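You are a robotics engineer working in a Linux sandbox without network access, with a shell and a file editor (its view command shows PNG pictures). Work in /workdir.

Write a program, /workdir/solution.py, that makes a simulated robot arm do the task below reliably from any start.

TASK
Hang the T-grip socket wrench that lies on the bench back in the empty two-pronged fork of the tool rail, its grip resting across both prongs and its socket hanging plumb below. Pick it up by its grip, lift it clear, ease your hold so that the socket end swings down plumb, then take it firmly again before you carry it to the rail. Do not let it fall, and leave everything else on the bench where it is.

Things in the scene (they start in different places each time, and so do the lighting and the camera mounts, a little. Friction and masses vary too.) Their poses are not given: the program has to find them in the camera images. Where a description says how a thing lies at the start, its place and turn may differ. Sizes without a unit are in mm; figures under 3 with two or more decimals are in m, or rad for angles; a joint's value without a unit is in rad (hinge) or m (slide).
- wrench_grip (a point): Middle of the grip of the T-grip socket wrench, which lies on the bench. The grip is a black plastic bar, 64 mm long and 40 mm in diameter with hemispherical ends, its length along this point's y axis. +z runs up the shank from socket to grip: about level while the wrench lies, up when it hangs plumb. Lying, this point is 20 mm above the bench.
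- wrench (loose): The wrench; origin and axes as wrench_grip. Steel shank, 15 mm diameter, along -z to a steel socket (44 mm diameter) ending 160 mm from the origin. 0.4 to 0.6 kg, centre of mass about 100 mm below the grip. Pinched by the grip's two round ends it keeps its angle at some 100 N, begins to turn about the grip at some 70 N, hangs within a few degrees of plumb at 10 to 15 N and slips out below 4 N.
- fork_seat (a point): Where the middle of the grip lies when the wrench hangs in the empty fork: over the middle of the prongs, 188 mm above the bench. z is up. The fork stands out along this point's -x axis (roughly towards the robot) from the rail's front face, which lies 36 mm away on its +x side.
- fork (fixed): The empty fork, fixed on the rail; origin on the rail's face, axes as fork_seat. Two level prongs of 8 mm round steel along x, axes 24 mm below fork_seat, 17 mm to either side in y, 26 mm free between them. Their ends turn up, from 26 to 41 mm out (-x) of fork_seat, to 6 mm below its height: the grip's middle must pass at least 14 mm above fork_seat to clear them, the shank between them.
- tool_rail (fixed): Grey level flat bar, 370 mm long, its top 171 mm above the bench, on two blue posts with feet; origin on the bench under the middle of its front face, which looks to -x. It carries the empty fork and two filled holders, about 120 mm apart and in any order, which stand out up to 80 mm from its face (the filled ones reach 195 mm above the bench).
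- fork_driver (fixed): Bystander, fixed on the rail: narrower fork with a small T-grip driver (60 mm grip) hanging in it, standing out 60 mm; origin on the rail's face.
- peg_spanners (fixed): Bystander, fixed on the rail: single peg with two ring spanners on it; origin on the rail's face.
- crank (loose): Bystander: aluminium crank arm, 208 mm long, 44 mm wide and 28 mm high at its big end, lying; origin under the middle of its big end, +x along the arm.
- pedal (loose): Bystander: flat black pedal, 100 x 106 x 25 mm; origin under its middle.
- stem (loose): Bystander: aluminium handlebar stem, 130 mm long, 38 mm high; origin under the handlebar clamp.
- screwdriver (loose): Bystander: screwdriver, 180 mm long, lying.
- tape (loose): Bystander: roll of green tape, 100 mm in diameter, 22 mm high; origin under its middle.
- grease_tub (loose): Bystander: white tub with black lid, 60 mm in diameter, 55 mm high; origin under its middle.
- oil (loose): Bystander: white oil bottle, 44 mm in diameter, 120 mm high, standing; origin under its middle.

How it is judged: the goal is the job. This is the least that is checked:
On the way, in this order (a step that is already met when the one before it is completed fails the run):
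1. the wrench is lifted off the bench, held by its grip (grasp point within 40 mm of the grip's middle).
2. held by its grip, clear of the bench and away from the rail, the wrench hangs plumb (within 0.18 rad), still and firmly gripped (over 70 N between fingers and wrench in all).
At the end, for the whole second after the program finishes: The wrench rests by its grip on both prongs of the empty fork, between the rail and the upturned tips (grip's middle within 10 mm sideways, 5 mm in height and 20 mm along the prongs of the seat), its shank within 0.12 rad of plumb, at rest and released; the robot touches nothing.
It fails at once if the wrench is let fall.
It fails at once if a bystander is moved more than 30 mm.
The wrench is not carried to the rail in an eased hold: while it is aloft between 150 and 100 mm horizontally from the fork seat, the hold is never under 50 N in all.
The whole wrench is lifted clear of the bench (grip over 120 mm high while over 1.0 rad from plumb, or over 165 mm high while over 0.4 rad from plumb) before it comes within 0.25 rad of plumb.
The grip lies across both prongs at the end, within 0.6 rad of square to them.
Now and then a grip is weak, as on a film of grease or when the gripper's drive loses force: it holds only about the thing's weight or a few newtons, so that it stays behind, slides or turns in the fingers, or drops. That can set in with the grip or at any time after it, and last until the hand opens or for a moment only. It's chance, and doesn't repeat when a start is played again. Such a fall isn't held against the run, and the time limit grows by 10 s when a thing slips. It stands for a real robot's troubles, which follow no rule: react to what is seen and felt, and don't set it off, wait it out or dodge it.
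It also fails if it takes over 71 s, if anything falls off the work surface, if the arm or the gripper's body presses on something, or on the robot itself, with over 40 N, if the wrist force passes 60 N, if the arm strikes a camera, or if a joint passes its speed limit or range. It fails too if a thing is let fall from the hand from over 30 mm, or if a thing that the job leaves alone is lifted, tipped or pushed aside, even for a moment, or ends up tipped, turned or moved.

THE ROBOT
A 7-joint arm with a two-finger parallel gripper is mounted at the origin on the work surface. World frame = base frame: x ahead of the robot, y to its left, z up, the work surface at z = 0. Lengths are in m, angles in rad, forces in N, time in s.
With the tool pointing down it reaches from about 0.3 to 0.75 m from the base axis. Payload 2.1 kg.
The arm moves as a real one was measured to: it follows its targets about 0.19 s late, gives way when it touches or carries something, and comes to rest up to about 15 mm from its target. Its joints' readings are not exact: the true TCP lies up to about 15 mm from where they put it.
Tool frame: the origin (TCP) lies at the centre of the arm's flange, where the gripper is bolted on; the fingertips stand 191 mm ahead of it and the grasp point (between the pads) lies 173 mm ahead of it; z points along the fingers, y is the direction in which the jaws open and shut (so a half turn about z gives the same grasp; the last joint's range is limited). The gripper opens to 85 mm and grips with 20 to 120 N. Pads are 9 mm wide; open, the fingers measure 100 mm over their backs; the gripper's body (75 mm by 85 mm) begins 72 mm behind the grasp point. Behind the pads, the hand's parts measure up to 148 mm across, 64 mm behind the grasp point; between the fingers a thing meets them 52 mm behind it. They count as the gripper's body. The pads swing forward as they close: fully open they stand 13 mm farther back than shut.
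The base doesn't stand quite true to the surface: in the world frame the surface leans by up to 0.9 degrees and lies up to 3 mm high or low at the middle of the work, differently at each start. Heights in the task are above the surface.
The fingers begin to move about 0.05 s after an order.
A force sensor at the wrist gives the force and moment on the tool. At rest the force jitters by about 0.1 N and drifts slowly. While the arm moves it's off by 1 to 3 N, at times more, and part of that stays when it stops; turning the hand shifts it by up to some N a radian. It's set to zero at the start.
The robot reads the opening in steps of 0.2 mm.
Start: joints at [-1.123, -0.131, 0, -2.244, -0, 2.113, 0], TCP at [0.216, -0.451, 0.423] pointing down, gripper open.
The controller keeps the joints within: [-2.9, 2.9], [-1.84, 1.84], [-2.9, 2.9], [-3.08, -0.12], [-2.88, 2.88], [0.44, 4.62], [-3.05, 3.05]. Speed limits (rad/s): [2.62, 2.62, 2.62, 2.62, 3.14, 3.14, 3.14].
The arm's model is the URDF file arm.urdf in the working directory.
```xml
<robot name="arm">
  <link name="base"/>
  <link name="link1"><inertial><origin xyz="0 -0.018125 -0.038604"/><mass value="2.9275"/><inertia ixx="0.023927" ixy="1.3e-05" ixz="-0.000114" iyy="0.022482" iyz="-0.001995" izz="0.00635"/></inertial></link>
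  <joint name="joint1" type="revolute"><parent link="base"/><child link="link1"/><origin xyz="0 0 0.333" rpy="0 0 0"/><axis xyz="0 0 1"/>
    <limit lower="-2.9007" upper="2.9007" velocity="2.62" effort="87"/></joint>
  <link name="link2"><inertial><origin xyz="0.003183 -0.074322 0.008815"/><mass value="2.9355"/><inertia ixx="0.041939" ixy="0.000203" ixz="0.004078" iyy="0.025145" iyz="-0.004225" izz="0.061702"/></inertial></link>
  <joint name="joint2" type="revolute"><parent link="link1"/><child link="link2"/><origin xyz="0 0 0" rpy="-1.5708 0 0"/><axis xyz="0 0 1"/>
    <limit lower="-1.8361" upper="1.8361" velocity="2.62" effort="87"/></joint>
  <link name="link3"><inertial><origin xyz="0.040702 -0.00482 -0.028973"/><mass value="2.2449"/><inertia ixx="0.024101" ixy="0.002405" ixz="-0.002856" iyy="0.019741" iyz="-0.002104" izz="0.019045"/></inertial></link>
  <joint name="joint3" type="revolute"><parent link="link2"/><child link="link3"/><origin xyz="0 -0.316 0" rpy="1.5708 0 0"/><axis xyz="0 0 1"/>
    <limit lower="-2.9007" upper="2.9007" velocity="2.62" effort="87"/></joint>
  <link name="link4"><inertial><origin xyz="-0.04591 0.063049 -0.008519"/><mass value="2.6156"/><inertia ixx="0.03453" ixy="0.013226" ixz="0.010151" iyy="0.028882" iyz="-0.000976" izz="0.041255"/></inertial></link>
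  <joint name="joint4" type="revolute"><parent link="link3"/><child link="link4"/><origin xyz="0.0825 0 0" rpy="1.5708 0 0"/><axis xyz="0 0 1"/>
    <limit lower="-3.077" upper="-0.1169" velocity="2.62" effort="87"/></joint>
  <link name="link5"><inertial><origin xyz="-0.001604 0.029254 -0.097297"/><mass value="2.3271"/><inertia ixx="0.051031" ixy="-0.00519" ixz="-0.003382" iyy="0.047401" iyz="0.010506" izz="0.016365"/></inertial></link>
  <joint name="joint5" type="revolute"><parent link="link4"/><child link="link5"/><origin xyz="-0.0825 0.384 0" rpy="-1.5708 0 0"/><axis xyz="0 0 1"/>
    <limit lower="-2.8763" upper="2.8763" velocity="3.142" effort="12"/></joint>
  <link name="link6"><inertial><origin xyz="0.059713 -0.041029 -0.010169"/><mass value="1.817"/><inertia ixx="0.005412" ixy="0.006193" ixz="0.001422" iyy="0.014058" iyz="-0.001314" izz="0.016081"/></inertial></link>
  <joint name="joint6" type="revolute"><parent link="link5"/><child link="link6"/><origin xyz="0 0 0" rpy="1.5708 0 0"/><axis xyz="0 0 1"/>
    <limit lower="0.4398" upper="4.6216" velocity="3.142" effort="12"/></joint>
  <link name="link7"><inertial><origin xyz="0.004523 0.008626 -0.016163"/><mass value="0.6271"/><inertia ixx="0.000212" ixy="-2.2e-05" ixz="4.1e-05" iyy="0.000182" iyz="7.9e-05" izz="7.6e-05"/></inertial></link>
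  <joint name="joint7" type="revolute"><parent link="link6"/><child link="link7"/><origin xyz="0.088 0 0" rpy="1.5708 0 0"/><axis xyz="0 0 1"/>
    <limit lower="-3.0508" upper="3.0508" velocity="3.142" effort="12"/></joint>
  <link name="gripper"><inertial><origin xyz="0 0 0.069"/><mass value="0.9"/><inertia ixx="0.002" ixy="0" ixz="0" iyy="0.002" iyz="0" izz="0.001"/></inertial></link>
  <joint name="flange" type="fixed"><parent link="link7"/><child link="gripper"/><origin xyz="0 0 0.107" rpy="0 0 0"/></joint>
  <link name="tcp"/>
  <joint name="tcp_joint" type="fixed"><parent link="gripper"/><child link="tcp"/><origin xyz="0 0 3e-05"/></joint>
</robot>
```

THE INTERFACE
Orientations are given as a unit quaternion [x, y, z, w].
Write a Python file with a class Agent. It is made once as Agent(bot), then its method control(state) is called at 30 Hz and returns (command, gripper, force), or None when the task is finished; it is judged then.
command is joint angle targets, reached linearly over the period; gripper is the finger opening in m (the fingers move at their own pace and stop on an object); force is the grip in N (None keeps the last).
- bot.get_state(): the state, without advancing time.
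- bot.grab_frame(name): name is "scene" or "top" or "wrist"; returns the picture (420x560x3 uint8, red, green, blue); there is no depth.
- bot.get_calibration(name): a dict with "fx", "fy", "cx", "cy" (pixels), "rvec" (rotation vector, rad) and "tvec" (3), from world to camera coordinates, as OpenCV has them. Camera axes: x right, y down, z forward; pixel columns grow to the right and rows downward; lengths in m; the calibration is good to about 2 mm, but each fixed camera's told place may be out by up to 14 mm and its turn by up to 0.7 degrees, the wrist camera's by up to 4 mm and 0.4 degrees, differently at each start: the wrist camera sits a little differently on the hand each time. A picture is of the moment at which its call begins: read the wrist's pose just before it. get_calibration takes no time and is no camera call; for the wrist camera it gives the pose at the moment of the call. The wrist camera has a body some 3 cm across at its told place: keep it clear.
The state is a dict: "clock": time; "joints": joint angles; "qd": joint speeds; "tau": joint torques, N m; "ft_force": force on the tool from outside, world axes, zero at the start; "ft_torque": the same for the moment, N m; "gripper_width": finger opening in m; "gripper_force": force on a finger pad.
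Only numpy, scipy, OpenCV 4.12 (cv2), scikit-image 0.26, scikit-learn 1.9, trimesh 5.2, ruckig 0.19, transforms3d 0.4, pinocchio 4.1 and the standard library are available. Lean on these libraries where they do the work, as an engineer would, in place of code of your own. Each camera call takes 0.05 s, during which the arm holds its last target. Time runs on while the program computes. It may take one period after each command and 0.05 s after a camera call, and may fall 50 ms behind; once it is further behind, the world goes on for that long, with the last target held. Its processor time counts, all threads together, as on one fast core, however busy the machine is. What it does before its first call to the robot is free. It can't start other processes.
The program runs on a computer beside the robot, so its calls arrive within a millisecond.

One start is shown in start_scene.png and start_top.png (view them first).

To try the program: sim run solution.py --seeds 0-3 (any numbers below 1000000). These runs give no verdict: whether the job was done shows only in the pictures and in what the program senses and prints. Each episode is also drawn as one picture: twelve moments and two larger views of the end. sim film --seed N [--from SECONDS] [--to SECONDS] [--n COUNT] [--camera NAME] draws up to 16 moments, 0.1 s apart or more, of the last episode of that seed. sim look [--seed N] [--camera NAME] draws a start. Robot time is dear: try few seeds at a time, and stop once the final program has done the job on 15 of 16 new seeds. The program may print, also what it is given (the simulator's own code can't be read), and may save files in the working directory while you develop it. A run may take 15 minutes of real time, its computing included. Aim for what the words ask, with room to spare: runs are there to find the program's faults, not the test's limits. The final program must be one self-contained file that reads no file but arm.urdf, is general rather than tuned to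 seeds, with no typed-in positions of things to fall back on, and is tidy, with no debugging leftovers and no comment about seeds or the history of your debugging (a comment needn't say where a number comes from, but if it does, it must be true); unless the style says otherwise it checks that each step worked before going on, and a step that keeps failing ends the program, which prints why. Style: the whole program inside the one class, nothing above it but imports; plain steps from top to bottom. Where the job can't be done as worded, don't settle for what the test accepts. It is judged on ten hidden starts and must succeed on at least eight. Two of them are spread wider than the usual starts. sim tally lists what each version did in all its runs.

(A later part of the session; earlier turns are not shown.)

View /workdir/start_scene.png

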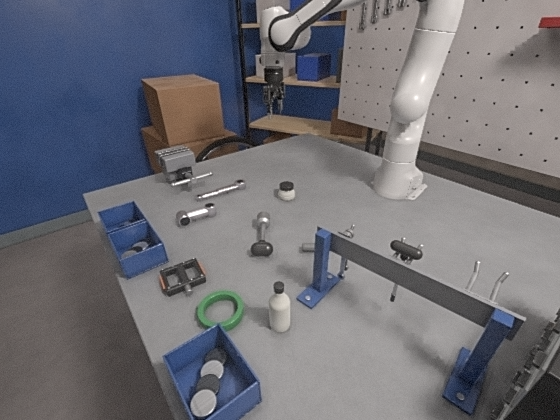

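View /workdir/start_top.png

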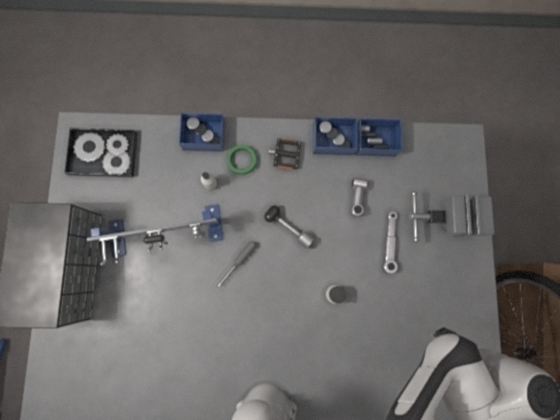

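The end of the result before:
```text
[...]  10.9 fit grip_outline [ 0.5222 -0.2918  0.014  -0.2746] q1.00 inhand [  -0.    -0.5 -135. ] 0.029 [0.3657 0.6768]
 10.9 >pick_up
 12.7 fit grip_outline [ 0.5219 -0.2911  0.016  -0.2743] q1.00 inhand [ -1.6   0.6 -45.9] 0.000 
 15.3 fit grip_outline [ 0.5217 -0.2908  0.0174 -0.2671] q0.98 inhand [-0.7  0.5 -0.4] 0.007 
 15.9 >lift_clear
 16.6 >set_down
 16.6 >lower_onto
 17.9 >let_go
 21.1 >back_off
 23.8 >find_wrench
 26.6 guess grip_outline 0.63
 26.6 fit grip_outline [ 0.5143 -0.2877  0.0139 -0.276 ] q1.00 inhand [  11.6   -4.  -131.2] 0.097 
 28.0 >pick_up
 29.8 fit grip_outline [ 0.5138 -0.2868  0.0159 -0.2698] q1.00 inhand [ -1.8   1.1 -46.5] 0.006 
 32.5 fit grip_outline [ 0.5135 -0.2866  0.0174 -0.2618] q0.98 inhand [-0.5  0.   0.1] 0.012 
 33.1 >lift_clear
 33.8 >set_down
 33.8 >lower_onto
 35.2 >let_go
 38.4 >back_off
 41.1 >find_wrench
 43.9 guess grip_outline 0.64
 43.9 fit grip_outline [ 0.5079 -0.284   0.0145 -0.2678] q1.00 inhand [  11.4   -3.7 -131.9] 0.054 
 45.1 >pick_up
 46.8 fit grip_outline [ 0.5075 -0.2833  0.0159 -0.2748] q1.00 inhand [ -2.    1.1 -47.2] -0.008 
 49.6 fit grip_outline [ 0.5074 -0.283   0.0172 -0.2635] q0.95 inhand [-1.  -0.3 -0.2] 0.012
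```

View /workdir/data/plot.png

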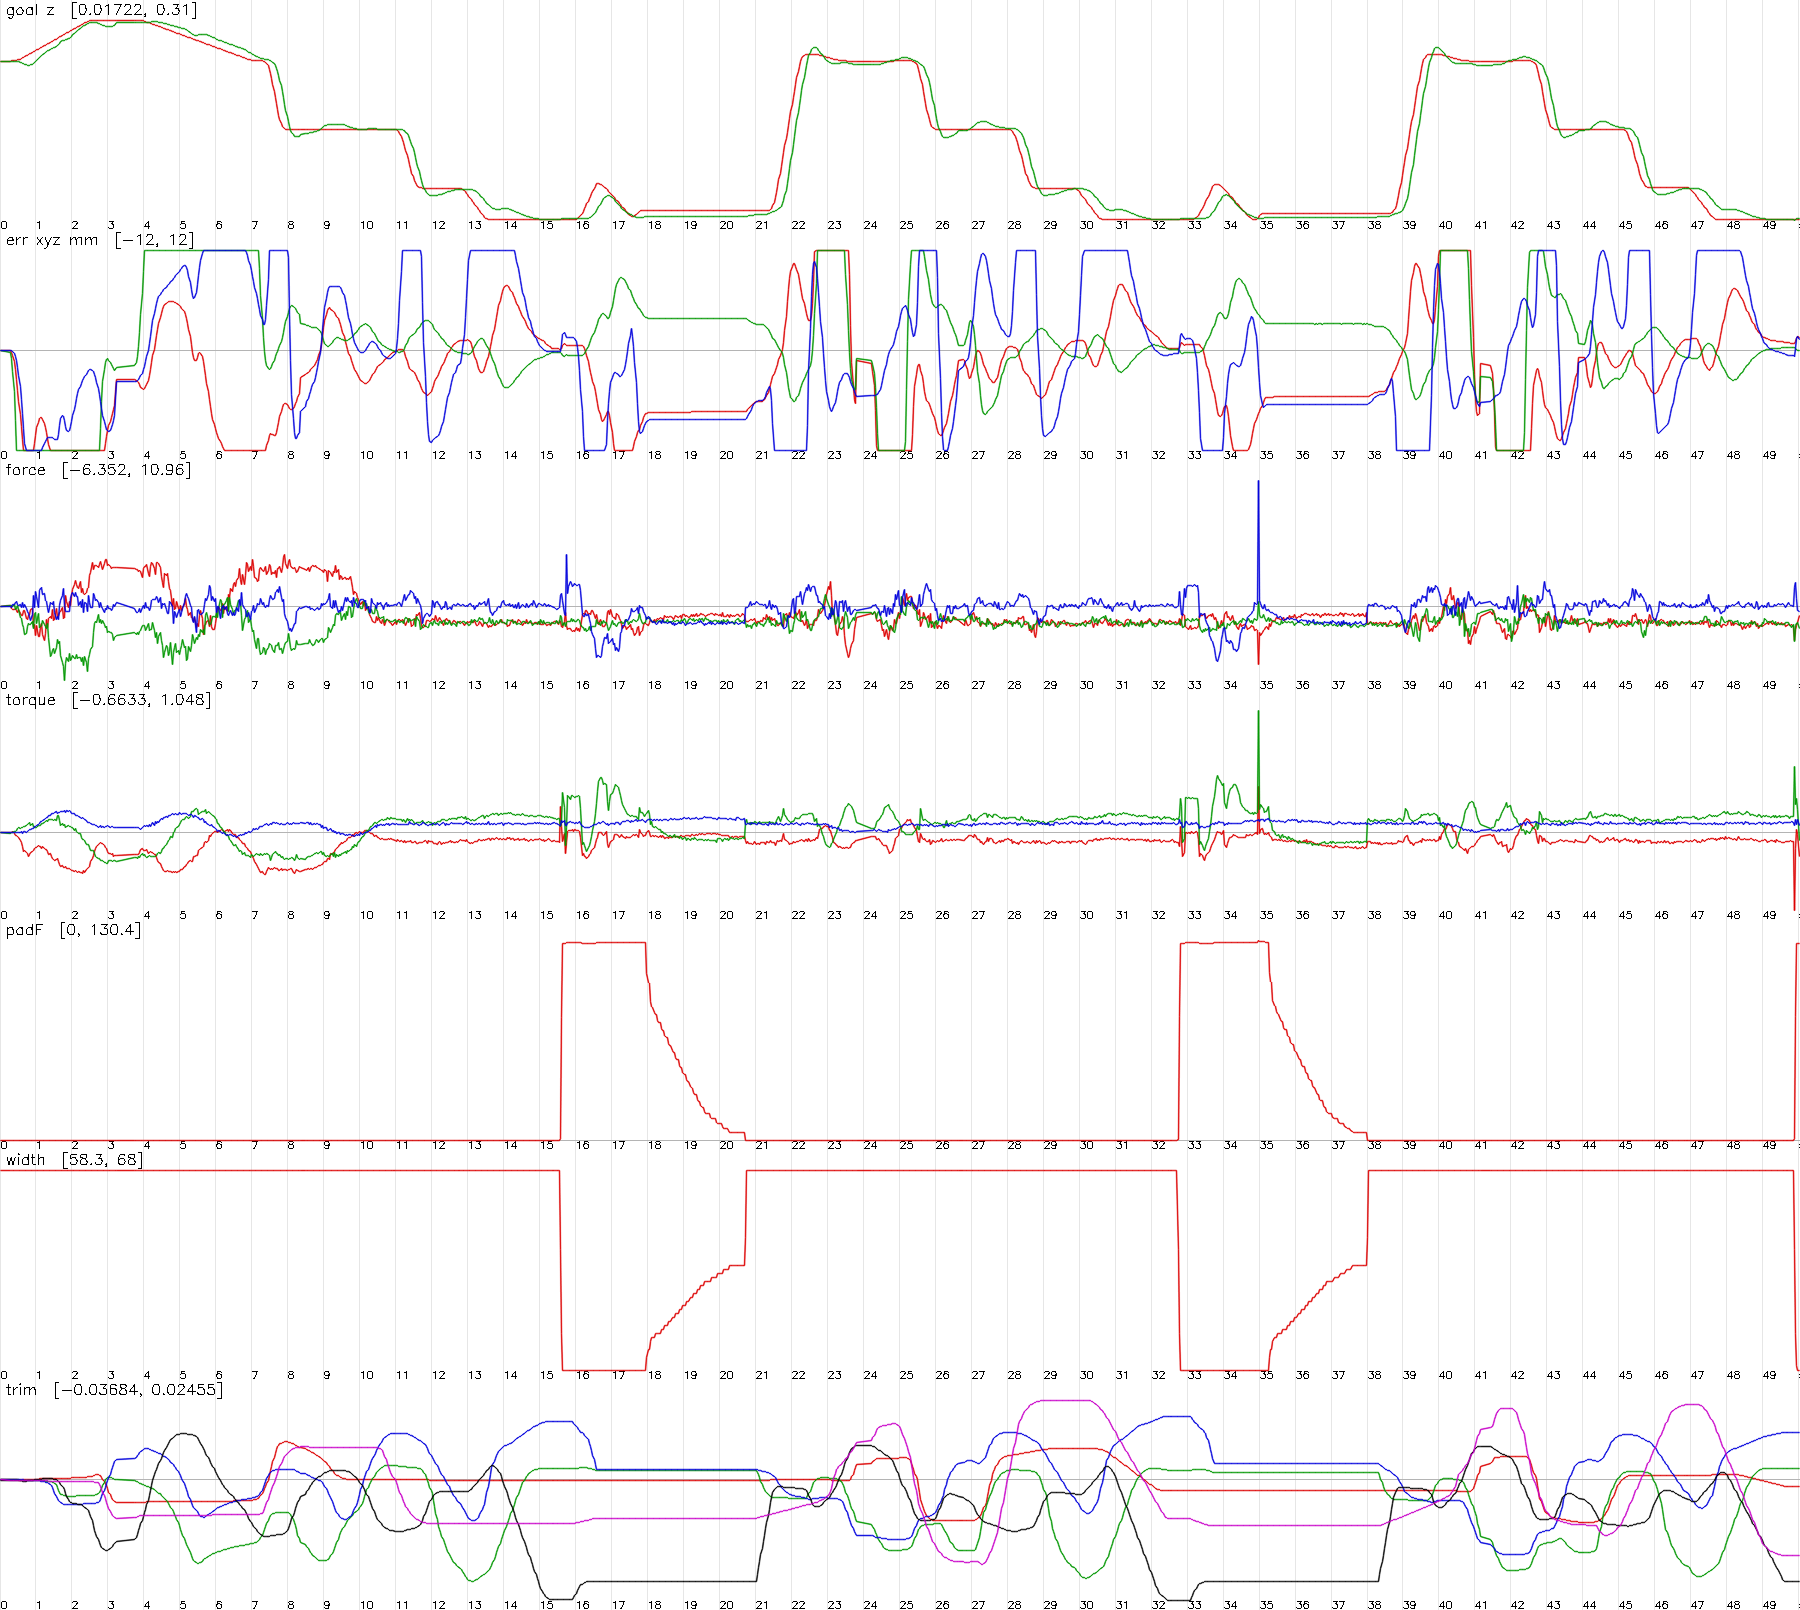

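```bash
cd /workdir; python - <<'E'
import pickle,glob,cv2,numpy as np
log,sh,n=pickle.load(open(sorted(glob.glob('data/r_*'))[-1],'rb'))
v=sh[1][1];im=cv2.resize(v.image[:250,:,::-1],None,fx=3,fy=3,interpolation=cv2.INTER_CUBIC)
im2=im.copy()
for x in v.marks[0]: cv2.circle(im2,tuple(((x+.5)*3-.5).round().astype(int).tolist()),1,(0,0,255),-1)
cv2.imwrite('data/sheet.png',np.vstack([im,im2]))
E
```

View /workdir/data/sheet.png

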